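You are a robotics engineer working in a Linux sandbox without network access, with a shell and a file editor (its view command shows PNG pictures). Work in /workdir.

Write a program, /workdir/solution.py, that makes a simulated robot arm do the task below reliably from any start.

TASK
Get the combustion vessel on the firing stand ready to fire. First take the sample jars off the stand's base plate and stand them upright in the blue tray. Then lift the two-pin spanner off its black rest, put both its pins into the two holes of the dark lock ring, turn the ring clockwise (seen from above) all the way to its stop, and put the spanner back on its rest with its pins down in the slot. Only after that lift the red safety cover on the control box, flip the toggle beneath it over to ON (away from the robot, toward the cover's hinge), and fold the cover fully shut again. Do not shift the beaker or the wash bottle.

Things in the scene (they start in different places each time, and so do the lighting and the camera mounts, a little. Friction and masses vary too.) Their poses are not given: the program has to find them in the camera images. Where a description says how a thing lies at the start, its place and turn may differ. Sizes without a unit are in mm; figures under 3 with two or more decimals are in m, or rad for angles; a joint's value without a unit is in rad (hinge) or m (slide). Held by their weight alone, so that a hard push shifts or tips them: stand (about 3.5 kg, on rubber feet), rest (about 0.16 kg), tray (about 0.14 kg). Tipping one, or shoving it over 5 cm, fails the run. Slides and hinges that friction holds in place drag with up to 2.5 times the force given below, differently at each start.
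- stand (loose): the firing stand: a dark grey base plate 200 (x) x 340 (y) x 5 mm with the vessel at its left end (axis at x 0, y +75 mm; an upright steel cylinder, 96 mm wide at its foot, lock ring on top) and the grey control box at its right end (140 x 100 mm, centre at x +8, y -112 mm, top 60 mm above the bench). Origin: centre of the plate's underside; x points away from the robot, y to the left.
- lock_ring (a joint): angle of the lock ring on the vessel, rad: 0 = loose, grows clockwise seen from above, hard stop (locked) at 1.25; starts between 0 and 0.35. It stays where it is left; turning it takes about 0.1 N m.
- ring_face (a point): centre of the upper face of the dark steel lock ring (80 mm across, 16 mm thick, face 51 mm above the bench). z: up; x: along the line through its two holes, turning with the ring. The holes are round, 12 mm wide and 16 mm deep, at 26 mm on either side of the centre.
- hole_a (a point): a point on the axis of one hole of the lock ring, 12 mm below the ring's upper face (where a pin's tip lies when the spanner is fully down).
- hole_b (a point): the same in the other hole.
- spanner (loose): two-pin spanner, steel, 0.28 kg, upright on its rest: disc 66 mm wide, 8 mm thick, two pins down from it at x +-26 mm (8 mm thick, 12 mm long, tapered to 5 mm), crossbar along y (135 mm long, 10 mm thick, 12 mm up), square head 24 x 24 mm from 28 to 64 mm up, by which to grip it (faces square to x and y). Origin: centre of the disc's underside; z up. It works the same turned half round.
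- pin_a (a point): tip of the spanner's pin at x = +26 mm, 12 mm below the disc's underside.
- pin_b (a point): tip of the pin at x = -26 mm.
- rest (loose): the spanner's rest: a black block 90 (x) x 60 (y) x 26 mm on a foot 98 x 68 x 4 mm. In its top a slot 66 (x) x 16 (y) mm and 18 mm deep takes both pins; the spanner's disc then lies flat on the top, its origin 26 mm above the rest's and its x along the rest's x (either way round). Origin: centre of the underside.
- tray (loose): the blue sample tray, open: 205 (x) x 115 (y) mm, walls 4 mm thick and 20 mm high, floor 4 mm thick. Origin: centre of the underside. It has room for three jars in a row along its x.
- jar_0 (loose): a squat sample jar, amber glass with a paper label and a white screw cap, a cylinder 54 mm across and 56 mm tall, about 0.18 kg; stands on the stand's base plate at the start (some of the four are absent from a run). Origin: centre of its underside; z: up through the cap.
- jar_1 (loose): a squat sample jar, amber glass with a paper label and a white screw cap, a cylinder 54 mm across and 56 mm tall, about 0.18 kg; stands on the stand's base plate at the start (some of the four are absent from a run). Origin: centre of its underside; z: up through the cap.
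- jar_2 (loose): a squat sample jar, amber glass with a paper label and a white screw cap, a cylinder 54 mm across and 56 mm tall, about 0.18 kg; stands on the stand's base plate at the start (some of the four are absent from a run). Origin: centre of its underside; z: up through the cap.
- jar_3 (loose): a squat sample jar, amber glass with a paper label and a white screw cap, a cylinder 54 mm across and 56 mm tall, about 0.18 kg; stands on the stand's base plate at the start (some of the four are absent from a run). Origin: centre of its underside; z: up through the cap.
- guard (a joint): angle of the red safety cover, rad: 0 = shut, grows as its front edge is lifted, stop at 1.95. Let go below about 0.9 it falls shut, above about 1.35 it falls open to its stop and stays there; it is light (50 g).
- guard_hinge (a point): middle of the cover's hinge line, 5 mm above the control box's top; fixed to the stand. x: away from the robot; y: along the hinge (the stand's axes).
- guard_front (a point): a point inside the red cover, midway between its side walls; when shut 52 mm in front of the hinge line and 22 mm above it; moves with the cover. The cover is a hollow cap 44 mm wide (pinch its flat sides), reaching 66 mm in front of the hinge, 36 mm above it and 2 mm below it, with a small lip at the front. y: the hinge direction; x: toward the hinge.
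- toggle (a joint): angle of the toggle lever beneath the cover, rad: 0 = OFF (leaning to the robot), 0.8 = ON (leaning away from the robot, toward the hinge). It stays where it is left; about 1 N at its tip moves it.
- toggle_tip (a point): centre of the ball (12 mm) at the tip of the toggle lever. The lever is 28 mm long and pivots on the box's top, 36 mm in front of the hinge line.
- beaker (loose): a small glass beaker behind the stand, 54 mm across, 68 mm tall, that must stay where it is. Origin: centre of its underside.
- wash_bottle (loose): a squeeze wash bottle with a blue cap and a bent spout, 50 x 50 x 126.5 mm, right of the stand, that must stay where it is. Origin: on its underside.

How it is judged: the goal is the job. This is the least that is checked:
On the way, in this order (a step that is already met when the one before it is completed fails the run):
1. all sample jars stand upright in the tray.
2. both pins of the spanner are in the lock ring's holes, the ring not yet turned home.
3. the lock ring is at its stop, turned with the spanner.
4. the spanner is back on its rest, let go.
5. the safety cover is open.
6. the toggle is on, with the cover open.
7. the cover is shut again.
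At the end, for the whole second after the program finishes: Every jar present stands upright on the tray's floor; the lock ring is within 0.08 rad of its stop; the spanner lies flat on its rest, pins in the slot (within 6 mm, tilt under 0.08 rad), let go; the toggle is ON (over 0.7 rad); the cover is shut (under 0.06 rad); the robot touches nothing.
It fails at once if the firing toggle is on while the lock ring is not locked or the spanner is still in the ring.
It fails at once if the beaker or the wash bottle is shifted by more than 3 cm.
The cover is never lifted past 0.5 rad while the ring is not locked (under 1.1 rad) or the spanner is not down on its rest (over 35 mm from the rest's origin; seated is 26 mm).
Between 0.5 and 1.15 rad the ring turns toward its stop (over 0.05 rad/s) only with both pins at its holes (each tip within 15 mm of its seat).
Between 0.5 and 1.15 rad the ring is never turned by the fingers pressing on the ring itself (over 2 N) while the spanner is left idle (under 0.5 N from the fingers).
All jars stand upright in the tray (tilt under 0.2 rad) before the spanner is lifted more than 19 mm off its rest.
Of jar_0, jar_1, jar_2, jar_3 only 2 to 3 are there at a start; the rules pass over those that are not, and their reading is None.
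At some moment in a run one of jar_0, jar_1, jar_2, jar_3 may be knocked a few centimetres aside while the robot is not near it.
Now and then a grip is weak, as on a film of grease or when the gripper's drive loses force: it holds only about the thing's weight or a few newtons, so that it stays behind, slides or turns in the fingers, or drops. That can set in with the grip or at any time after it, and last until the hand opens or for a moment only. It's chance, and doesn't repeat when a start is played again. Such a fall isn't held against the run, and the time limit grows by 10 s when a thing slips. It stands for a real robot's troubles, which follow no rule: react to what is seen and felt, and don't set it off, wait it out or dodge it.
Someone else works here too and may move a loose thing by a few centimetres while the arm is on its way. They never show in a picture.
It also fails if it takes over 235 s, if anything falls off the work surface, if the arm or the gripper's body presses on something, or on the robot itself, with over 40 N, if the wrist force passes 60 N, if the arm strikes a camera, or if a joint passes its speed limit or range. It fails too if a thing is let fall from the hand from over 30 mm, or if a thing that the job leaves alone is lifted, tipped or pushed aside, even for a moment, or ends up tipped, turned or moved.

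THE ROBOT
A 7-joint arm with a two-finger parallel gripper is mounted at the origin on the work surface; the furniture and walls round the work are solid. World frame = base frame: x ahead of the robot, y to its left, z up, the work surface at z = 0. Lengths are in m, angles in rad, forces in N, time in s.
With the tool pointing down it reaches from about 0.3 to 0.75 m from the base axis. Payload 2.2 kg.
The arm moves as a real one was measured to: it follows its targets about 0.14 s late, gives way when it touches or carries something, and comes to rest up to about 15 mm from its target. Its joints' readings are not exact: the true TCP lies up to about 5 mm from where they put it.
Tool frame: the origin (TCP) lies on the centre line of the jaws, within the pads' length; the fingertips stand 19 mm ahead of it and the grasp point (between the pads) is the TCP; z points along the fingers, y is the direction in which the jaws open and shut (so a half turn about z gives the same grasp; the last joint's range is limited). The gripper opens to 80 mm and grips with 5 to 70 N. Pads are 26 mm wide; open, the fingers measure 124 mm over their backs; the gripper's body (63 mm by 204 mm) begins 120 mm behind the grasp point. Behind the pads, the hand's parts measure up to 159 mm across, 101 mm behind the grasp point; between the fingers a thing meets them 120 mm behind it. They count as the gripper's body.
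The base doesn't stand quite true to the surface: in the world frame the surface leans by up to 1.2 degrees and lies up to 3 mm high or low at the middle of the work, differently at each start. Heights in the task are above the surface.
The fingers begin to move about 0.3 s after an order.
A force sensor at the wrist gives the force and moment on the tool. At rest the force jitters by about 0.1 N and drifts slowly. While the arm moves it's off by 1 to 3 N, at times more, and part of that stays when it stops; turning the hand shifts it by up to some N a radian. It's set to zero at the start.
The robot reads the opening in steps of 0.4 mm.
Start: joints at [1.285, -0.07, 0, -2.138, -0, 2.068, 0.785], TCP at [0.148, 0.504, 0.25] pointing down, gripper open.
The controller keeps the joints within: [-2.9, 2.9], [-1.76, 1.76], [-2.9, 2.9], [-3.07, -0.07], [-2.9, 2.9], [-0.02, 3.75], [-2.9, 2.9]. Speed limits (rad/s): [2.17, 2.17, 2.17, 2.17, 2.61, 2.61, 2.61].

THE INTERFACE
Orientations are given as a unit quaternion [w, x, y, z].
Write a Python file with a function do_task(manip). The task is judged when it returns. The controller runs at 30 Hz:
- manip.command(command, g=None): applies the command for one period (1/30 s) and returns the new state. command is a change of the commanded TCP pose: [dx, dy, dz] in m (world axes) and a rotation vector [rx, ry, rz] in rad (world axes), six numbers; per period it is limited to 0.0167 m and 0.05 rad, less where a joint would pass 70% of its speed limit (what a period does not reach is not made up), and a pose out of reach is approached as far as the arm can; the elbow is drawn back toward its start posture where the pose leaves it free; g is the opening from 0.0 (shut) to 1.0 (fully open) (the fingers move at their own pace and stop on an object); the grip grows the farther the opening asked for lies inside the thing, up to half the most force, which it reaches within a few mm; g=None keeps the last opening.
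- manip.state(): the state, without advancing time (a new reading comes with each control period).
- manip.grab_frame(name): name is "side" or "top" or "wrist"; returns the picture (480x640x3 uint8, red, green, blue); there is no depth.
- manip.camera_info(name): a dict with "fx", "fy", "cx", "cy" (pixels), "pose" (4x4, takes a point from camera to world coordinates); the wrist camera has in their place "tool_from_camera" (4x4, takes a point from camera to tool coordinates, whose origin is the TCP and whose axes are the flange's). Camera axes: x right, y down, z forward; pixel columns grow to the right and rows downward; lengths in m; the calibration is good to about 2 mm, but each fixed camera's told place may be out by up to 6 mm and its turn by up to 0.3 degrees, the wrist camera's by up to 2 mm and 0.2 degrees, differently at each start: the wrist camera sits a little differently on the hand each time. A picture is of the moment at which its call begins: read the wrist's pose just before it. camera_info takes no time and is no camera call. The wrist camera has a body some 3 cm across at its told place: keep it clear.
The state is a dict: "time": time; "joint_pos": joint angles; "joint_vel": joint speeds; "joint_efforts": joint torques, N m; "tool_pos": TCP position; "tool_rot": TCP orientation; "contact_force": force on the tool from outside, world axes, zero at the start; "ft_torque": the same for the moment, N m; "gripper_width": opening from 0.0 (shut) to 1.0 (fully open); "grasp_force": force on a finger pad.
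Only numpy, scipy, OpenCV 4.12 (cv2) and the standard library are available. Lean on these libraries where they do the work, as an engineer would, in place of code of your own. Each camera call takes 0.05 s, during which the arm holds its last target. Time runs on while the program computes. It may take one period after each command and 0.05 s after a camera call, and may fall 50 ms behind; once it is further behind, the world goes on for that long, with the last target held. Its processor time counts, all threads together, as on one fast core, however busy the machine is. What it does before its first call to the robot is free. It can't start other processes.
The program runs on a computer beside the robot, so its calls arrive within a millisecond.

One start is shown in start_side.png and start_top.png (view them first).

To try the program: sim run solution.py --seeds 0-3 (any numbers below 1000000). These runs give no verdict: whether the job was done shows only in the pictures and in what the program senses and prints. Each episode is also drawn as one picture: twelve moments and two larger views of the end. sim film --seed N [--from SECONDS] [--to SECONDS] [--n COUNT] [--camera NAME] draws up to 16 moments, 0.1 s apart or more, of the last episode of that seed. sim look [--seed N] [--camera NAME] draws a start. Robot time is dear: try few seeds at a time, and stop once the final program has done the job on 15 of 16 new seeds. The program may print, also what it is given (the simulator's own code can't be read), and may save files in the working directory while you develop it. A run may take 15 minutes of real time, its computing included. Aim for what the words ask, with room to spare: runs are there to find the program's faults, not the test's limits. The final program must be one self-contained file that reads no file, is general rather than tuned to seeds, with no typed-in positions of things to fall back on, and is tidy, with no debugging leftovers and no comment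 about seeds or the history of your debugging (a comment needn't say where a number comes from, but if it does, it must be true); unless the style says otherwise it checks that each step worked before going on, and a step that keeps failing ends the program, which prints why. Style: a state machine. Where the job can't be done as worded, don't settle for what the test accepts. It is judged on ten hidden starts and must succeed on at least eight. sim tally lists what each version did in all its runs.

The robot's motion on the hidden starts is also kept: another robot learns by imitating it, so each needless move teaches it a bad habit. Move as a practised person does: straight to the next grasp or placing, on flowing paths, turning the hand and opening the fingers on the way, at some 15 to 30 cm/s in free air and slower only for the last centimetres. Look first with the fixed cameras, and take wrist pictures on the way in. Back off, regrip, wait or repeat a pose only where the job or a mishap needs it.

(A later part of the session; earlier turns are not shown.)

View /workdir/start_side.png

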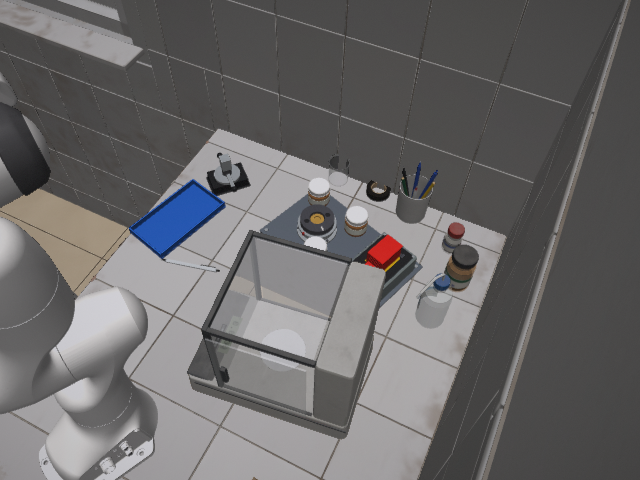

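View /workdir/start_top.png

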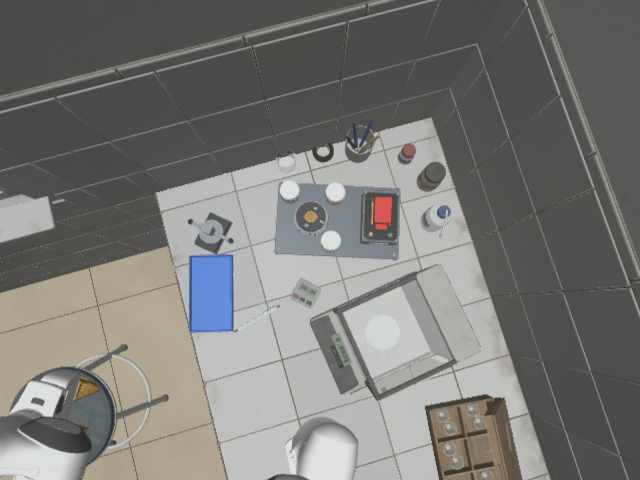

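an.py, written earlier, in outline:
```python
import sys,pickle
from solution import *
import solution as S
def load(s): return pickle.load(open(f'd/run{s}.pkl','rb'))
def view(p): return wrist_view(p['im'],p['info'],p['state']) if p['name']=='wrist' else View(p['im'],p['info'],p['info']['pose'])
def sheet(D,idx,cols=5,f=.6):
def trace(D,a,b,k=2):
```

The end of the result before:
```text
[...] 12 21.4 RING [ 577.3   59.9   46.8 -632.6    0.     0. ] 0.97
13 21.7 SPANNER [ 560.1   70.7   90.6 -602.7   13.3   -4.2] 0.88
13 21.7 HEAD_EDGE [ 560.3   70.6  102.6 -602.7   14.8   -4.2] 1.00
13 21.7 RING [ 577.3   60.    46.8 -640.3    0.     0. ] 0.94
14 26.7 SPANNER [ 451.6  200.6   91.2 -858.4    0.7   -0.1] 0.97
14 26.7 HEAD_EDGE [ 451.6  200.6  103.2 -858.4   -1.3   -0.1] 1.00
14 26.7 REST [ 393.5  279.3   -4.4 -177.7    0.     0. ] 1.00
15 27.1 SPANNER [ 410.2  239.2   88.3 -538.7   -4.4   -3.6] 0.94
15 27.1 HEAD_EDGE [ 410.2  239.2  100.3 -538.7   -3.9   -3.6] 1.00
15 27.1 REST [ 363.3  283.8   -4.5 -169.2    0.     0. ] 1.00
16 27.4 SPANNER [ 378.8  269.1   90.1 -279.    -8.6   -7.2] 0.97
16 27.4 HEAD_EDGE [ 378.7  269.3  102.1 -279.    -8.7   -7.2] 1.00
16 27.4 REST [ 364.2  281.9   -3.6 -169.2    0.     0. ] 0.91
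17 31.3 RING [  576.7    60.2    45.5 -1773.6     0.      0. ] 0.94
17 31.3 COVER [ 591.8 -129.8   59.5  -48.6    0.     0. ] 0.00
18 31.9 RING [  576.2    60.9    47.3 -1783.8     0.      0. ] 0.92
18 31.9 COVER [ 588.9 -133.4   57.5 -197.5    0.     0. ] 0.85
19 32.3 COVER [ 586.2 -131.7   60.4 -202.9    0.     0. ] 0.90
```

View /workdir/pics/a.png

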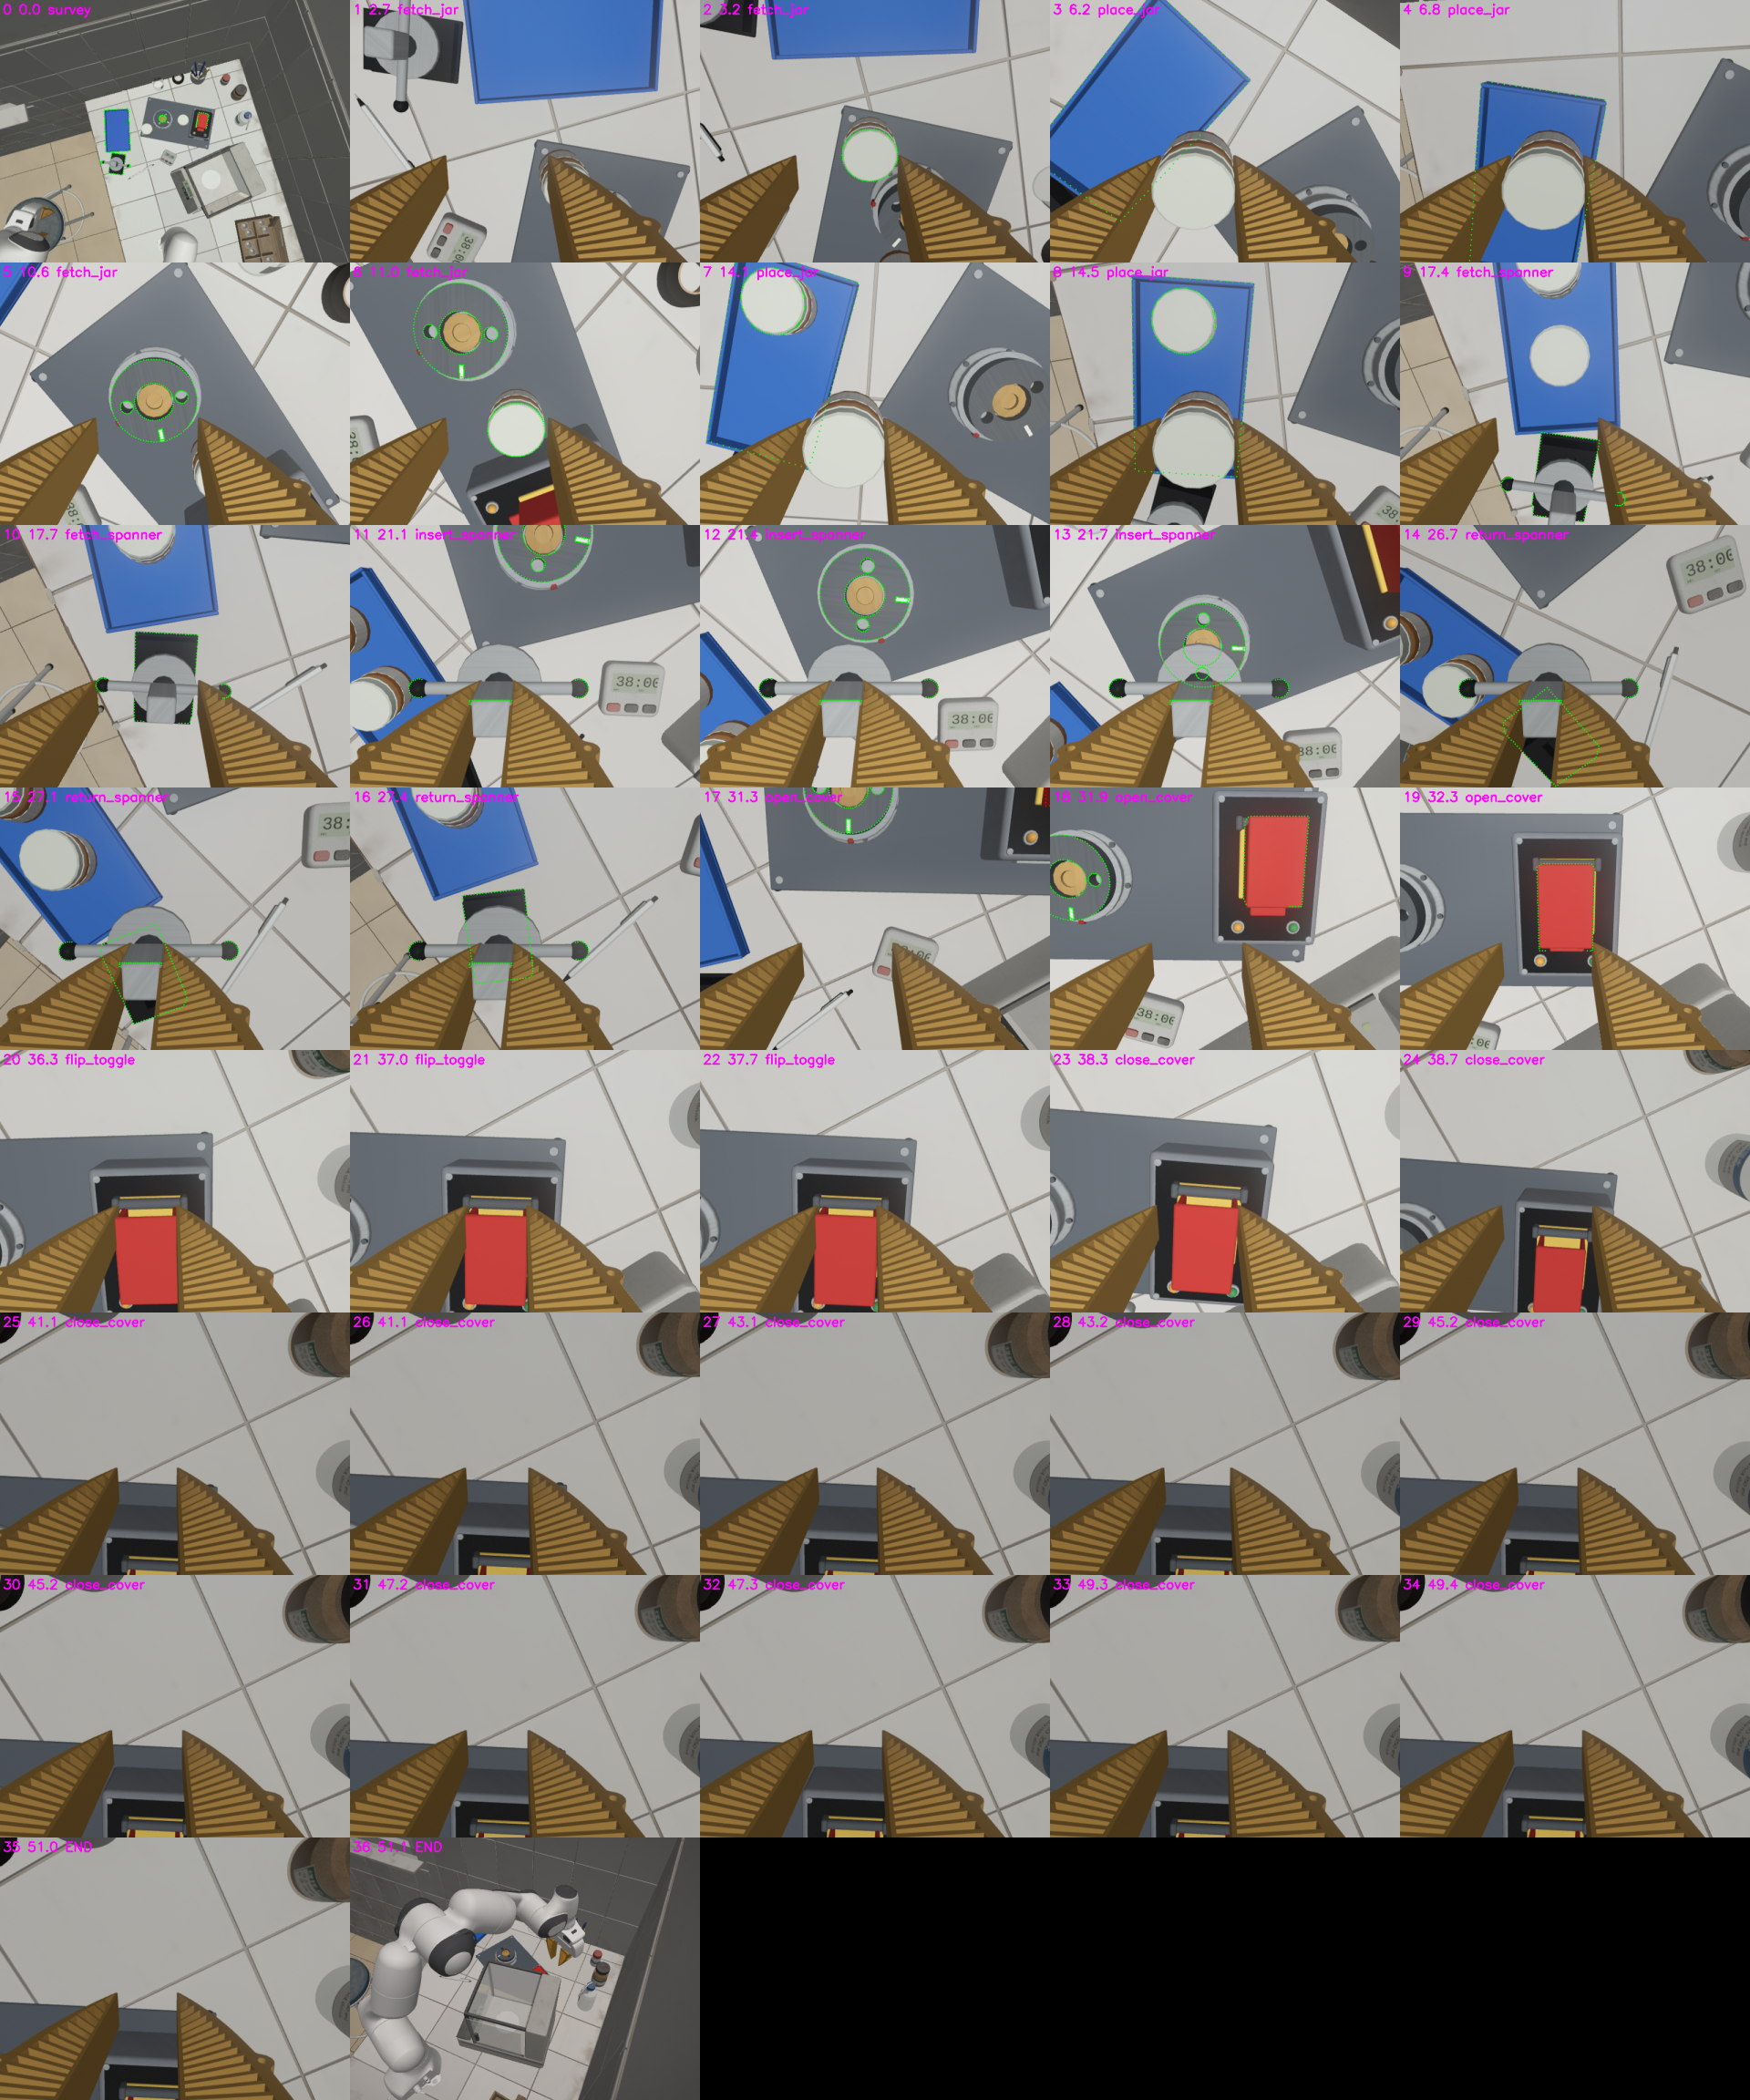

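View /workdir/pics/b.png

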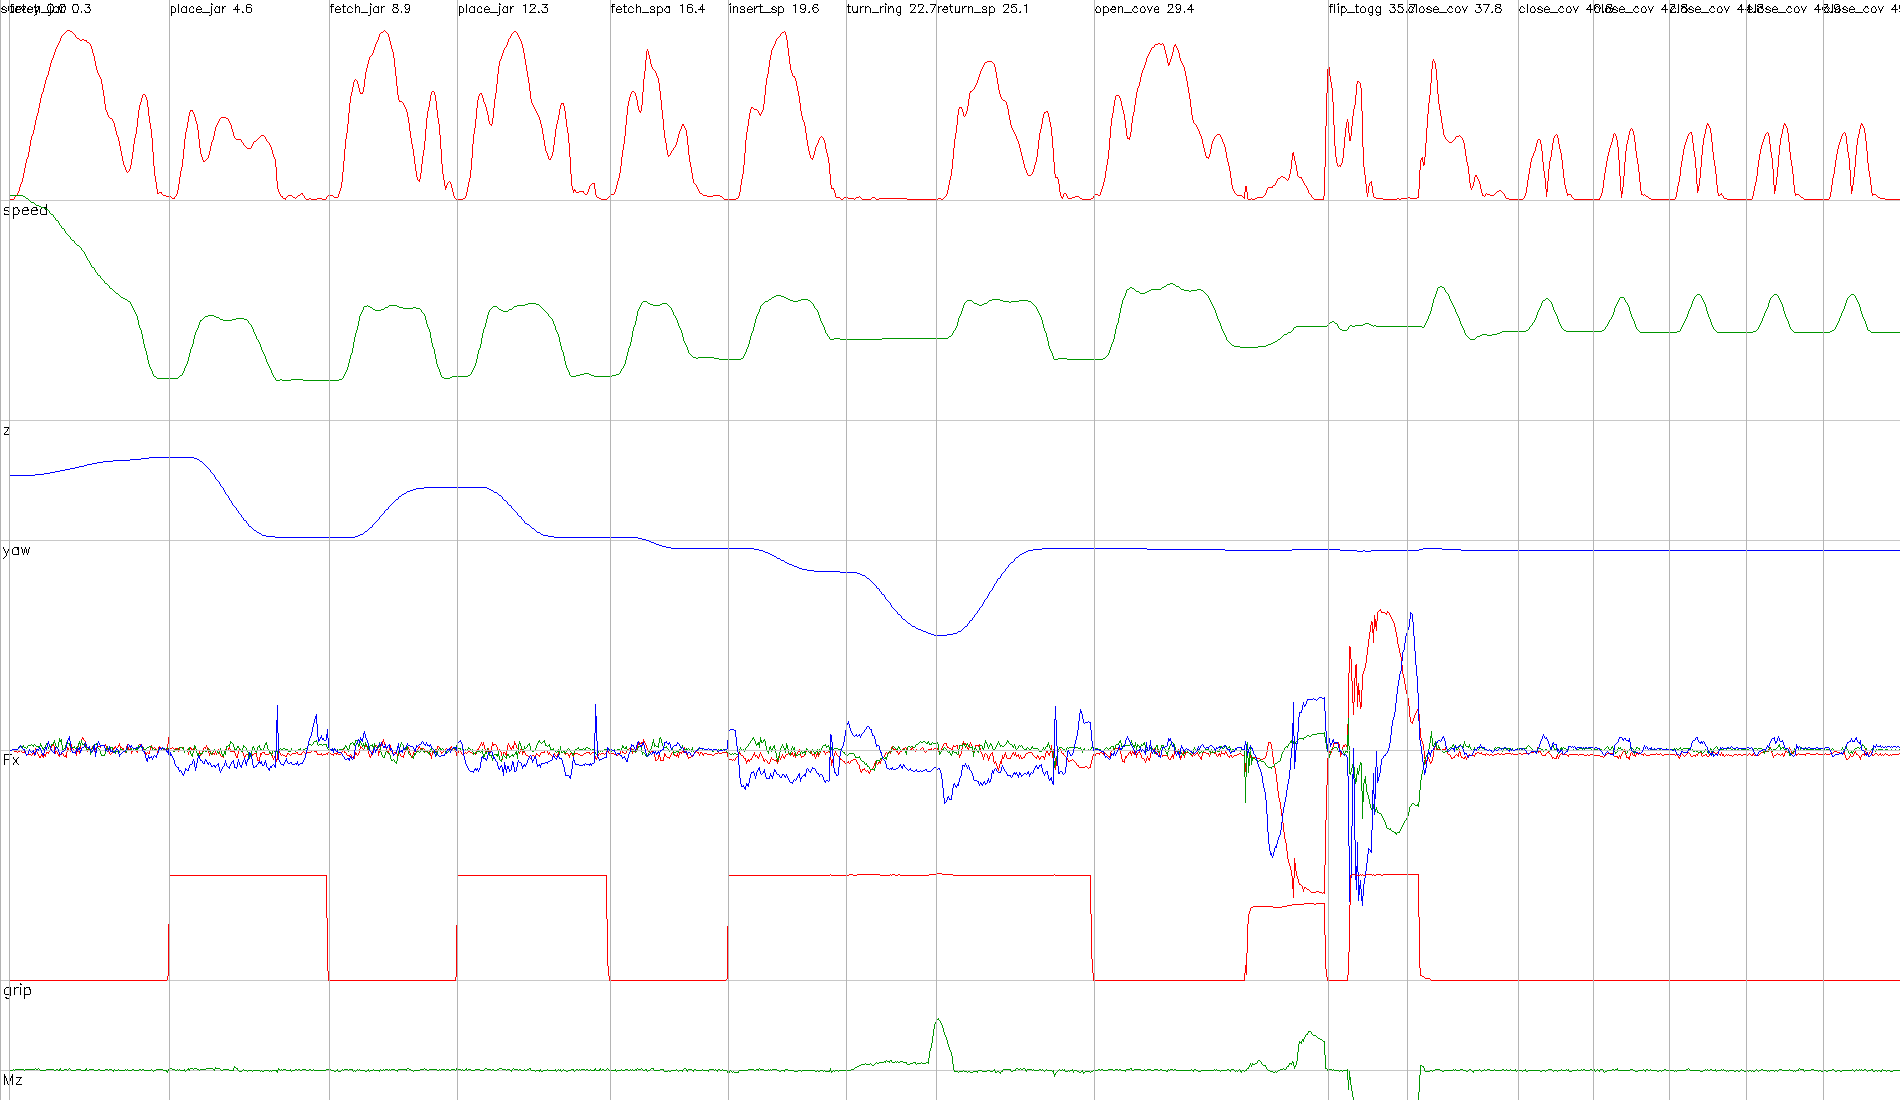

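```bash
cd /workdir; python3 -c "
from an import *
D=load(1);trace(D,32.3,36,2);print();trace(D,21.7,25.8,3);print();trace(D,7.2,8.9,2)"; sim film --seed 1 --from 33.5 --to 36 --n 6 --camera top
```

```text
32.38 open_cov 0 [ 531.9 -114.3  140.7 -198.1   -0.2   -1.8] [ 6.9 -6.8 -9.7  0.6 -0.   1.8] [-0.3  0.1  0.2] -0.01 w63.8 g64.0 F0.0
32.44 open_cov 0 [ 532.9 -117.5  137.3 -198.3    4.    -1.5] [  6.5  -5.2 -12.5   0.5  -4.1   1.5] [-0.5  0.1  0.1] -0.00 w63.8 g64.0 F0.0
32.51 open_cov 0 [ 533.8 -119.3  132.9 -198.     7.8   -0.6] [  5.6  -3.9 -15.1  -0.4  -7.8   0.6] [-0.4 -0.4  0.6] -0.01 w63.8 g64.0 F0.0
32.58 open_cov 0 [ 535.4 -120.4  127.2 -197.7    7.6   -0.3] [  3.7  -2.6 -16.6  -1.5  -7.6   0.3] [-0.2 -0.3  0.4] -0.00 w63.8 g64.0 F0.0
32.64 open_cov 0 [ 536.9 -121.1  120.6 -197.6    6.4   -0.9] [  1.7  -1.5 -16.8  -2.5  -6.4   0.9] [-0.3 -0.2 -0.1] -0.00 w63.8 g64.0 F0.0
32.71 open_cov 0 [ 538.3 -121.5  113.5 -197.9    5.4   -1.9] [ -0.1  -0.8 -16.3  -3.1  -5.4   1.9] [-0.8 -0.2  0.2] -0.00 w63.8 g64.0 F0.0
32.77 open_cov 0 [ 539.5 -121.8  106.4 -198.5    4.9   -2.6] [ -1.8  -0.2 -15.1  -3.3  -4.9   2.6] [-0.8  0.5  0.2] -0.02 w63.8 g64.0 F0.0
32.84 open_cov 0 [ 540.5 -122.1   99.5 -199.4    4.5   -3. ] [ -3.    0.3 -12.6  -3.1  -4.5   3. ] [-0.5  0.2  0.3] -0.01 w63.8 g64.0 F0.0
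32.91 open_cov 0 [ 541.1 -122.5   93.3 -200.3    4.6   -3.3] [-3.8  0.9 -9.1 -2.5 -4.6  3.3] [-0.2  0.5  0.6] -0.00 w63.8 g64.0 F0.0
32.98 open_cov 0 [ 541.2 -122.9   88.2 -201.3    4.6   -3.3] [-4.   1.3 -4.8 -1.7 -4.6  3.3] [-0.7  0.2  0. ] 0.00 w63.8 g42.0 F0.0
33.04 open_cov 0 [ 540.8 -123.2   84.6 -202.2    4.6   -3. ] [-3.6  1.6 -1.2 -0.8 -4.6  3. ] [-0.7  0.2 -0.4] -0.02 w63.8 g42.0 F0.0
33.11 open_cov 0 [ 540.1 -123.1   82.7 -202.7    4.3   -2.2] [-2.9  1.5  0.7 -0.2 -4.3  2.2] [-0.9  0.  -0.2] 0.00 w63.8 g42.0 F0.0
33.17 open_cov 0 [ 539.8 -122.8   81.8 -203.     3.4   -0.9] [-2.6  1.2  1.6  0.  -3.4  0.9] [-0.7  0.1  0.1] -0.01 w63.8 g42.0 F0.0
33.24 open_cov 0 [ 539.9 -122.5   81.3 -202.9    2.4    0.3] [-2.6  0.9  2.1 -0.  -2.4 -0.3] [-0.6 -0.1  0.4] -0.01 w63.0 g42.0 F0.0
33.31 open_cov 0 [ 540.1 -122.1   81.1 -202.7    1.6    1.5] [-2.8  0.5  2.4 -0.2 -1.6 -1.5] [-0.4 -0.2  0.3] -0.01 w57.9 g42.0 F0.0
33.38 open_cov 0 [ 540.3 -121.7   80.9 -202.5    1.     2.7] [-3.1  0.1  2.5 -0.4 -1.  -2.7] [-0.7 -0.1  0. ] -0.00 w51.5 g42.0 F0.0
33.44 open_cov 1 [ 540.3 -121.6   80.8 -202.3    0.6    3.5] [-3.1 -0.   2.6 -0.7 -0.6 -3.5] [-2.7 -6.6  1. ] -0.01 w45.2 g42.0 F5.0
33.51 open_cov 1 [ 540.1 -123.    80.8 -205.     0.     4. ] [-2.7  1.4  2.9  2.1 -0.  -4. ] [-0.2  1.  -0.6] 0.02 w42.8 g42.0 F15.9
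33.58 open_cov 1 [ 540.1 -123.    80.7 -205.5   -0.1    5.2] [-2.4  1.3  3.7  2.5  0.1 -5.2] [-0.6  0.5  0.6] 0.08 w42.4 g42.0 F23.3
33.64 open_cov 1 [ 540.1 -122.9   80.8 -205.8   -0.2    6.4] [-1.7  1.   5.   2.9  0.2 -6.4] [-0.9 -1.   0.2] 0.08 w42.4 g42.0 F24.3
33.71 open_cov 1 [ 540.1 -122.8   80.8 -206.3   -0.3    7.6] [-0.7  0.8  7.   3.4  0.3 -7.6] [-0.9 -1.2 -0.7] 0.09 w42.4 g42.0 F24.5
33.77 open_cov 1 [ 540.2 -122.8   81.  -206.8   -0.6    8.7] [ 0.7  0.5  9.3  3.9  0.6 -8.7] [-1.  -1.4 -1.4] 0.09 w42.4 g42.0 F24.5
33.84 open_cov 1 [ 540.4 -122.8   81.3 -207.2   -1.1    9.9] [ 2.7  0.  12.1  4.3  1.1 -9.9] [-1.2 -1.2 -2.5] 0.11 w42.4 g42.0 F24.5
33.91 open_cov 1 [ 540.5 -122.9   81.6 -206.9   -1.6   10.5] [  5.3  -0.5  15.3   4.    1.6 -10.5] [-1.2 -1.5 -3.6] 0.07 w42.4 g42.0 F24.5
33.98 open_cov 1 [ 540.6 -122.9   81.9 -206.1   -1.3   10.8] [  8.6  -1.2  18.5   3.2   1.3 -10.8] [-0.9 -1.7 -5.4] 0.06 w42.4 g42.0 F24.5
34.04 open_cov 1 [ 540.9 -123.    82.8 -205.1    0.8   11.2] [ 12.5  -2.   21.3   2.1  -0.8 -11.2] [-0.1 -2.1 -9. ] 0.01 w42.4 g42.0 F24.4
34.11 open_cov 1 [ 541.4 -123.1   84.1 -204.1    3.8   11.9] [ 16.9  -2.9  23.4   1.2  -3.8 -11.9] [  0.9  -2.2 -13.1] -0.02 w42.4 g42.0 F24.4
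34.17 open_cov 1 [ 542.  -123.2   85.4 -203.6    8.4   12.8] [ 21.9  -3.9  25.2   0.6  -8.4 -12.8] [ -0.4  -2.1 -13.4] -0.02 w42.4 g42.0 F24.4
34.24 open_cov 1 [ 542.7 -123.3   86.8 -203.1   15.4   13.9] [ 27.2  -5.   26.1   0.2 -15.4 -13.9] [ -2.5  -1.7 -12.1] -0.02 w42.4 g42.0 F24.3
34.31 open_cov 1 [ 543.7 -123.6   88.5 -202.8   24.1   15.2] [ 32.6  -6.1  26.   -0.1 -24.1 -15.2] [ -4.5  -1.6 -11.4] -0.02 w42.4 g42.0 F24.3
34.38 open_cov 1 [ 545.  -123.8   90.5 -202.4   33.5   16.5] [ 37.8  -7.2  24.9  -0.5 -33.5 -16.5] [ -6.8  -1.4 -10.5] 0.00 w42.4 g42.0 F24.3
34.44 open_cov 1 [ 546.5 -124.2   92.6 -202.1   43.1   17.8] [ 42.8  -8.1  22.8  -0.8 -43.1 -17.8] [-8.5 -0.5 -8.5] 0.01 w42.4 g42.0 F24.4
34.51 open_cov 1 [ 548.  -124.5   94.5 -201.7   52.7   19.1] [ 47.3  -9.1  20.1  -1.2 -52.7 -19.1] [-10.9   0.2  -6.9] 0.00 w42.4 g42.0 F24.6
34.58 open_cov 1 [ 549.5 -124.9   96.2 -201.4   62.1   20.3] [ 51.4  -9.8  17.1  -1.5 -62.1 -20.3] [-13.2   0.4  -4.5] 0.05 w42.4 g42.0 F24.8
34.64 open_cov 1 [ 551.4 -125.2   97.6 -201.    70.1   21.4] [ 54.5 -10.5  14.1  -1.9 -70.1 -21.4] [-14.3   0.8  -3.2] 0.08 w42.4 g42.0 F24.9
34.71 open_cov 1 [ 554.5 -125.7   99.4 -199.9   73.7   21.9] [ 55.6 -10.9  10.3  -3.1 -73.7 -21.9] [-16.3   0.6   0.8] 0.10 w42.4 g42.0 F25.0
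34.77 open_cov 1 [ 558.6 -126.5  102.6 -199.    73.5   22.6] [ 55.  -10.9   5.1  -3.9 -73.5 -22.6] [-13.6   0.6  -2.3] 0.02 w42.4 g42.0 F25.0
34.84 open_cov 1 [ 562.1 -126.9  103.8 -198.3   74.    23.2] [ 54.3 -11.    2.2  -4.6 -74.  -23.2] [-15.9   1.1   0.9] 0.15 w42.4 g42.0 F25.2
34.91 open_cov 1 [ 564.7 -127.2  103.6 -196.6   76.3   23. ] [ 53.8 -11.2   0.8  -6.4 -76.3 -23. ] [-16.8   1.5   4.6] 0.35 w42.4 g42.0 F25.3
34.98 open_cov 1 [ 567.2 -127.4  103.8 -194.4   77.6   22.5] [ 52.9 -11.3  -0.5  -8.5 -77.6 -22.5] [-17.1   1.5   5.3] 0.38 w42.4 g42.0 F25.3
35.04 open_cov 1 [ 569.2 -127.6  103.8 -192.7   78.4   22.1] [ 51.7 -11.3  -1.3 -10.2 -78.4 -22.1] [-17.2   1.6   5.4] 0.41 w42.4 g42.0 F25.3
35.11 open_cov 1 [ 570.7 -127.7  103.8 -191.2   79.    21.9] [ 50.6 -11.2  -1.6 -11.8 -79.  -21.9] [-17.4   1.8   6.4] 0.44 w42.4 g42.0 F25.4
35.17 open_cov 1 [ 571.7 -127.8  103.8 -189.8   79.6   21.6] [ 49.7 -11.1  -1.7 -13.1 -79.6 -21.6] [-17.6   1.7   6.4] 0.48 w42.4 g42.0 F25.4
35.24 open_cov 1 [ 572.2 -127.8  103.8 -188.7   80.2   21.6] [ 49.2 -11.1  -1.7 -14.3 -80.2 -21.6] [-17.8   1.9   6.4] 0.45 w42.4 g42.0 F25.4
35.31 open_cov 1 [ 572.3 -127.9  103.8 -188.    80.7   21.7] [ 49.1 -11.   -1.7 -15.  -80.7 -21.7] [-17.8   2.    6.3] 0.43 w42.4 g64.0 F25.3
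35.38 open_cov 1 [ 572.3 -127.9  103.8 -187.4   80.9   22. ] [ 49.1 -11.   -1.7 -15.5 -80.9 -22. ] [-17.7   2.1   6.3] 0.40 w42.4 g64.0 F25.3
35.44 open_cov 1 [ 572.3 -127.9  103.8 -186.9   81.1   22.2] [ 49.1 -11.   -1.7 -16.1 -81.1 -22.2] [-17.8   2.1   6.6] 0.39 w42.4 g64.0 F25.4
35.51 open_cov 1 [ 572.3 -127.9  103.8 -186.3   81.2   22.4] [ 49.1 -11.   -1.7 -16.7 -81.2 -22.4] [-17.9   2.    6.4] 0.37 w42.4 g64.0 F25.4
35.58 open_cov 1 [ 572.3 -127.9  103.8 -185.8   81.3   22.6] [ 49.1 -11.   -1.6 -17.2 -81.3 -22.6] [-17.9   2.2   6.6] 0.35 w42.4 g64.0 F25.4
35.64 open_cov 1 [ 578.5 -129.2  105.1 -185.6   63.2   21.8] [ 42.9  -9.8  -2.9 -17.3 -63.2 -21.8] [-2.2 -0.2 -0. ] 0.00 w46.0 g64.0 F0.0
35.71 flip_tog 0 [ 593.4 -131.7  107.8 -184.6   23.9   19.3] [ 27.7  -7.1  -5.5 -18.4 -23.9 -19.3] [-0.2 -0.9  1.4] 0.01 w51.9 g2.0 F0.0
35.77 flip_tog 0 [ 606.6 -133.6  109.2 -188.3   -3.6   16.8] [ 12.3  -4.9  -6.4 -14.6   3.6 -16.8] [-0.   0.2  1.1] -0.01 w58.3 g2.0 F0.0
35.84 flip_tog 0 [ 616.3 -134.6  108.5 -193.4  -15.7   15.2] [ -2.2  -2.8  -4.5  -9.5  15.7 -15.2] [0.9 0.3 0.8] -0.01 w62.7 g2.0 F0.0
35.91 flip_tog 0 [ 620.3 -135.2  105.6 -197.   -15.8   13.4] [-13.9  -0.6   0.4  -5.9  15.8 -13.4] [0.8 0.2 1. ] -0.01 w63.4 g2.0 F0.0
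35.98 flip_tog 0 [ 619.3 -135.8  102.  -199.4  -10.5   10.2] [-23.    2.    6.6  -3.6  10.5 -10.2] [ 0.5 -0.1 -0.2] -0.02 w63.8 g2.0 F0.0

21.77 insert_s 0 [ 563.1   66.   131.2 -612.3  -21.2   -6.1] [ 11.3  -4.5  -8.8 -16.7 -12.7   6.1] [-0.  -0.4 -2.9] -0.00 w21.8 g14.0 F35.0
21.88 insert_s 0 [ 566.7   62.4  126.6 -620.2  -23.    -6.4] [  9.   -2.1 -13.9 -13.3 -11.2   6.4] [-0.5 -0.4 -2.3] -0.01 w21.8 g14.0 F35.0
21.98 insert_s 0 [ 570.4   60.3  118.7 -625.5  -28.6   -3.8] [  5.3   0.  -16.1 -10.3  -5.9   3.8] [-0.8 -0.5 -2.9] -0.01 w21.8 g14.0 F35.0
22.07 insert_s 0 [ 572.6   59.8  108.6 -627.6  -31.5   -3.7] [  3.    0.7 -13.4 -10.6  -3.4   3.6] [-0.1  0.1 -3.1] -0.01 w21.8 g14.0 F35.0
22.18 insert_s 0 [ 573.9   60.4   98.7 -628.4  -32.    -4. ] [  1.8   0.2  -7.8 -11.5  -3.3   4. ] [-0.5  0.6 -4.1] -0.02 w21.8 g14.0 F35.0
22.27 insert_s 0 [ 574.6   61.    91.2 -630.7  -32.3   -4.1] [ 1.  -0.4 -1.7 -9.8 -3.1  4. ] [-0.1  0.3 -3.8] -0.01 w21.8 g14.0 F35.0
22.38 insert_s 0 [ 576.2   61.1   89.8 -634.3  -34.1   -1.6] [-0.6 -0.4 -0.7 -6.2 -1.2  1.6] [-0.9  0.1 -1.5] -0.00 w21.8 g14.0 F35.0
22.48 insert_s 0 [ 577.2   60.9   90.3 -637.9  -34.9    1.2] [-1.6 -0.3 -3.4 -2.6 -0.4 -1.2] [-0.6  0.2 -3.1] -0.00 w21.8 g14.0 F35.0
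22.57 insert_s 0 [ 577.4   60.8   90.  -640.5  -34.3    2.5] [-1.8 -0.2 -6.4 -0.  -1.1 -2.5] [-1.2  0.1 -0.3] -0.01 w21.8 g14.0 F35.0
22.68 insert_s 0 [ 577.5   60.8   89.8 -642.   -33.8    3.7] [-1.9 -0.2 -9.2  1.5 -1.6 -3.7] [-1.4 -0.4  1.3] -0.01 w21.8 g14.0 F35.0
22.77 turn_rin 1 [ 577.9   60.9   89.6 -642.8  -33.9    5.2] [-2.3 -0.3  0.1  1.8 -1.5 -5.2] [-1.4 -0.5  3.6] -0.00 w21.8 g14.0 F35.0
22.88 turn_rin 1 [ 578.    61.    89.6 -645.2  -33.5    6. ] [-2.4 -0.4 -0.  -5.  -1.9 -6. ] [-1.4 -0.5  2.3] 0.00 w21.8 g14.0 F35.0
22.98 turn_rin 1 [ 578.1   61.1   89.7 -653.7  -33.1    6.9] [ -2.5  -0.4  -0.1 -18.8  -2.3  -6.9] [-1.2 -0.9  1.8] 0.04 w21.8 g14.0 F35.0
23.07 turn_rin 1 [ 578.2   60.6   89.7 -672.5  -32.7    7.7] [ -2.5   0.1  -0.1 -36.9  -2.7  -7.7] [-2.  -0.8  1.9] 0.06 w21.8 g14.0 F35.0
23.18 turn_rin 1 [ 578.2   60.3   89.7 -704.1  -32.3    8.6] [ -2.5   0.5  -0.  -57.   -3.1  -8.6] [-2.4 -1.5  2.1] 0.06 w21.8 g14.0 F35.0
23.27 turn_rin 1 [ 578.1   60.3   89.6 -749.8  -31.7    9.9] [ -2.3   0.6  -0.  -77.   -3.7  -9.9] [-2.7 -1.7  2.6] 0.07 w21.8 g14.0 F35.0
23.38 turn_rin 1 [ 578.1   60.3   89.7 -809.6  -30.9   11.6] [ -2.2   0.8  -0.  -95.1  -4.5 -11.6] [-2.6 -2.5  2.6] 0.08 w21.8 g14.0 F35.0
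23.48 turn_rin 1 [ 577.8   60.1   89.7 -882.   -29.2   12.5] [  -1.8    1.    -0.1 -110.4   -6.2  -12.5] [-1.9 -2.6  1.7] 0.07 w21.8 g14.0 F35.0
23.57 turn_rin 1 [ 577.6   60.    89.8 -964.8  -27.5   14. ] [  -1.6    1.3   -0.2 -122.4   -7.8  -14. ] [-1.8 -1.3  0.6] 0.09 w21.8 g14.0 F35.0
23.68 turn_rin 1 [  577.6    60.     90.  -1055.3   -25.8    15.6] [  -1.4    1.4   -0.4 -130.4   -9.6  -15.6] [-1.2 -1.  -0.3] 0.09 w21.8 g14.0 F35.0
23.77 turn_rin 1 [  577.4    60.1    90.2 -1150.5   -23.8    16.8] [  -1.1    1.4   -0.6 -134.   -11.5  -16.8] [-0.5 -0.9 -1.4] 0.10 w21.8 g14.0 F35.0
23.88 turn_rin 1 [  577.3    60.4    90.4 -1247.    -22.6    17.8] [  -0.8    1.2   -0.7 -133.2  -12.8  -17.8] [-0.1 -0.1 -2.4] 0.10 w21.8 g14.0 F35.0
23.98 turn_rin 1 [  577.4    60.6    90.4 -1341.6   -22.2    18.1] [  -0.8    1.    -0.8 -127.9  -13.2  -18.1] [ 0.4  0.3 -2.1] 0.10 w21.8 g14.0 F35.0
24.07 turn_rin 1 [  577.5    60.8    90.4 -1431.2   -22.1    17.5] [  -0.8    0.9   -0.8 -118.4  -13.3  -17.5] [-0.2  0.  -2.4] 0.10 w21.8 g14.0 F35.0
24.18 turn_rin 1 [  577.7    60.9    90.4 -1513.    -22.3    16.6] [  -0.9    0.9   -0.8 -106.9  -13.1  -16.6] [-0.2  0.1 -1.8] 0.10 w21.8 g14.0 F35.0
24.27 turn_rin 1 [  577.9    60.9    90.4 -1586.2   -22.4    15.7] [ -1.    0.8  -0.8 -94.8 -13.  -15.8] [ 0.2  0.  -1.9] 0.09 w21.8 g14.0 F35.0
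24.38 turn_rin 1 [  578.1    60.9    90.3 -1650.3   -22.5    15.1] [ -1.1   0.8  -0.7 -81.9 -12.9 -15.1] [-0.   0.2 -2.4] 0.07 w21.8 g14.0 F35.0
24.48 turn_rin 1 [  578.3    60.9    90.3 -1705.    -22.4    14.6] [ -1.1   0.9  -0.7 -68.6 -13.  -14.6] [ 0.1  0.4 -2.6] 0.08 w21.8 g14.0 F35.0
24.57 turn_rin 1 [  578.4    60.9    90.3 -1750.1   -22.3    14.1] [ -1.2   0.9  -0.7 -55.8 -13.1 -14.1] [-0.2  0.4 -2.6] 0.09 w21.8 g14.0 F35.0
24.68 turn_rin 1 [  578.5    60.9    90.3 -1786.1   -22.4    13.9] [ -1.3   0.9  -0.7 -45.8 -13.  -13.9] [-0.1  0.9 -2.7] 0.08 w21.8 g14.0 F35.0
24.77 turn_rin 1 [  578.6    60.9    90.3 -1815.9   -22.6    13.7] [ -1.3   0.9  -0.7 -43.5 -12.8 -13.7] [ 0.3  0.9 -2.7] 0.08 w21.8 g14.0 F35.0
24.88 turn_rin 1 [  578.6    60.8    90.3 -1844.1   -23.1    13.8] [ -1.3   1.   -0.7 -44.6 -12.3 -13.8] [-0.2  0.9 -2.4] 0.09 w21.8 g14.0 F35.0
24.98 turn_rin 1 [  578.7    60.8    90.3 -1872.4   -23.4    13.8] [ -1.3   1.   -0.7 -46.1 -11.9 -13.8] [ 0.1  0.7 -2.7] 0.21 w21.8 g14.0 F35.0
25.07 turn_rin 1 [  578.7    60.8    90.3 -1895.7   -23.7    13.6] [ -1.3   1.   -0.7 -51.7 -11.7 -13.6] [ 0.1  0.9 -2.3] 0.47 w22.2 g14.0 F35.2
25.18 return_s 1 [  578.8    60.8    90.3 -1915.7   -23.9    13.4] [ -1.3   1.   -0.5   7.  -11.5 -13.4] [ 0.2  1.  -2.4] 0.63 w22.2 g14.0 F35.4
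25.27 return_s 1 [  578.8    61.     90.4 -1913.6   -25.5    13.8] [ -1.4   0.8   2.6  16.4  -9.9 -13.8] [ 0.  -0.2 -3.1] 0.58 w22.2 g14.0 F35.3
25.38 return_s 1 [  578.8    61.     90.6 -1906.    -26.1    13.3] [ -2.    1.5   9.9  28.8  -9.2 -13.3] [ 0.8  0.4 -6.7] 0.46 w22.2 g14.0 F35.2
25.48 return_s 1 [  579.     61.2    91.5 -1896.1   -27.     11. ] [ -4.4   3.5  19.   39.3  -8.4 -11. ] [ 0.3 -0.3 -5.9] 0.30 w22.2 g14.0 F35.0
25.57 return_s 1 [  579.5    62.6    94.9 -1883.6   -28.2     6.4] [-8.8  6.1 25.9 58.1 -7.2 -6.4] [ 0.  -0.3 -5.1] 0.15 w21.8 g14.0 F35.0
25.68 return_s 0 [  579.2    66.5   102.6 -1863.7   -26.5     3.3] [-14.4   8.2  25.7  84.5  -8.8  -3.3] [ 0.5 -0.3 -4.6] -0.02 w21.8 g14.0 F35.0
25.77 return_s 0 [  575.6    72.9   114.5 -1824.1   -28.     -1.6] [-18.5   9.6  17.1 106.1  -7.4   1.6] [-0.9  0.6 -3.7] -0.02 w21.8 g14.0 F35.0

7.22 place_ja 0 [593.2 279.9  59.8  71.6   0.9  -4.4] [ -0.8   3.9 -11.1 -21.6  -0.9   4.4] [-0.4 -0.4 -2.5] -0.02 w51.2 g44.0 F34.9
7.29 place_ja 0 [593.1 281.3  53.9  65.5  -0.1  -4.3] [ -0.7   2.5  -9.8 -15.5   0.1   4.3] [-0.4 -0.7 -2.2] -0.01 w51.2 g44.0 F34.9
7.36 place_ja 0 [592.7 282.6  48.7  61.   -0.5  -4.2] [ -0.3   1.2  -7.5 -11.    0.5   4.2] [-1.1 -0.  -1.8] -0.01 w51.2 g44.0 F34.9
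7.42 place_ja 0 [592.2 283.8  44.4  58.   -0.6  -4.4] [ 0.1  0.1 -3.7 -8.   0.6  4.4] [-1.4 -0.   2. ] -0.01 w51.2 g44.0 F34.9
7.49 place_ja 0 [593.2 284.9  44.4  55.7  -3.6  -3. ] [-0.9 -1.  -1.8 -5.7  3.6  3. ] [-0.1  0.  -1.1] 0.01 w51.2 g44.0 F35.0
7.56 place_ja 0 [593.3 285.3  44.5  54.   -3.7  -2.1] [-1.  -1.4  0.5 -4.   3.7  2.1] [-0.6  0.  -1.8] 0.00 w51.2 g44.0 F35.0
7.62 place_ja 0 [593.1 285.5  44.3  52.5  -2.9  -0.9] [-0.8 -1.7  3.4 -2.5  2.9  0.9] [-0.7  0.2 -2. ] 0.00 w51.2 g44.0 F35.0
7.69 place_ja 0 [593.1 285.5  44.2  51.   -2.2   0.6] [-0.8 -1.6  5.4 -1.   2.2 -0.6] [-0.8  0.  -1. ] -0.01 w51.2 g44.0 F35.0
7.76 place_ja 0 [593.5 285.3  44.3  49.4  -1.9   2.2] [-1.2 -1.4  6.   0.6  1.9 -2.2] [-0.4 -0.2 -1.6] -0.01 w51.2 g44.0 F35.0
7.83 place_ja 0 [593.9 285.   44.5  48.   -1.7   3.7] [-1.6 -1.1  5.3  2.   1.7 -3.7] [-0.6  0.2 -1.5] -0.02 w51.2 g44.0 F35.0
7.89 place_ja 0 [594.3 284.9  44.6  47.   -1.5   5.2] [-1.9 -1.   3.8  3.   1.5 -5.2] [-0.4 -0.1 -1.8] -0.00 w51.2 g44.0 F35.0
7.96 place_ja 0 [594.4 285.   44.7  46.5  -1.3   6.5] [-2.1 -1.1  2.   3.5  1.3 -6.5] [-0.3 -0.1 -1.8] 0.01 w51.2 g44.0 F35.0
8.03 place_ja 0 [594.2 285.3  44.6  46.5  -0.7   7.6] [-1.9 -1.4  0.1  3.5  0.7 -7.6] [-0.5  0.1 -1.9] 0.01 w51.2 g44.0 F35.0
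8.09 place_ja 0 [593.9 285.8  44.5  46.8  -0.    8.7] [-1.6 -2.  -2.   3.2  0.  -8.7] [-0.5 -0.  -1.7] -0.01 w51.2 g44.0 F35.0
8.16 place_ja 0 [593.6 286.4  44.4  47.1   0.5   9.8] [-1.2 -2.6 -4.2  2.9 -0.5 -9.8] [-0.2  0.1 -1.4] 0.01 w51.2 g44.0 F35.0
8.22 place_ja 0 [593.5 286.6  44.3  48.    0.5   9.3] [-1.1 -2.7 -6.4  2.  -0.5 -9.3] [-0.4  0.2 -0.3] -0.00 w51.2 g44.0 F35.0
8.29 place_ja 0 [593.4 286.6  44.3  48.7   0.4   8.3] [-1.1 -2.7 -8.6  1.3 -0.4 -8.3] [-0.4  0.6  0.8] -0.00 w51.2 g44.0 F35.0
8.36 place_ja 0 [593.3 286.6  44.2  49.4   0.2   7.1] [ -1.   -2.7 -10.6   0.6  -0.2  -7.1] [-0.2  0.6  1.8] -0.00 w51.2 g44.0 F35.0
8.43 place_ja 0 [593.2 286.6  44.1  49.9   0.    6. ] [ -0.9  -2.7 -12.3   0.1  -0.   -6. ] [-0.1  0.8  3.1] 0.00 w51.2 g44.0 F35.0
8.49 place_ja 1 [593.2 286.6  44.   50.2  -0.2   5.1] [-0.9 -2.7  0.1 -0.2  0.2 -5.1] [-0.2  1.2  4.4] -0.01 w51.2 g72.0 F35.0
8.56 place_ja 1 [593.3 286.5  44.1  50.2  -0.8   4.2] [-1.  -2.6 -0.1 -0.2  0.8 -4.2] [-0.6  0.6  1.1] -0.01 w51.2 g72.0 F35.0
8.62 place_ja 1 [593.4 286.3  44.1  50.1  -1.    3.3] [-1.  -2.5 -0.1 -0.1  1.  -3.3] [-0.4  0.7  1.8] -0.00 w51.2 g72.0 F35.0
8.69 place_ja 1 [593.4 286.2  44.1  50.   -1.    3.1] [-1.  -2.4 -0.   0.   1.  -3.1] [-0.6  0.6  1.4] -0.01 w51.2 g72.0 F35.0
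8.76 place_ja 1 [593.4 286.2  44.1  50.   -1.    3.1] [-1.1 -2.3 -0.1  0.   1.  -3.1] [-0.5  0.7  1.4] 0.00 w51.2 g72.0 F35.0
8.82 place_ja 1 [593.6 286.   44.4  50.1  -1.4   2.6] [-1.3 -2.1 -0.3 -0.1  1.4 -2.6] [-0.4  0.   0.5] 0.01 w54.7 g72.0 F0.0
8.89 fetch_ja 1 [593.8 285.5  44.3  50.   -1.5   2.3] [-1.5 -1.7 -0.3 -0.   1.5 -2.3] [-0.5 -0.1 -0.1] -0.00 w60.3 g72.0 F0.0
picture: /workdir/pics/part_0_1.png
```

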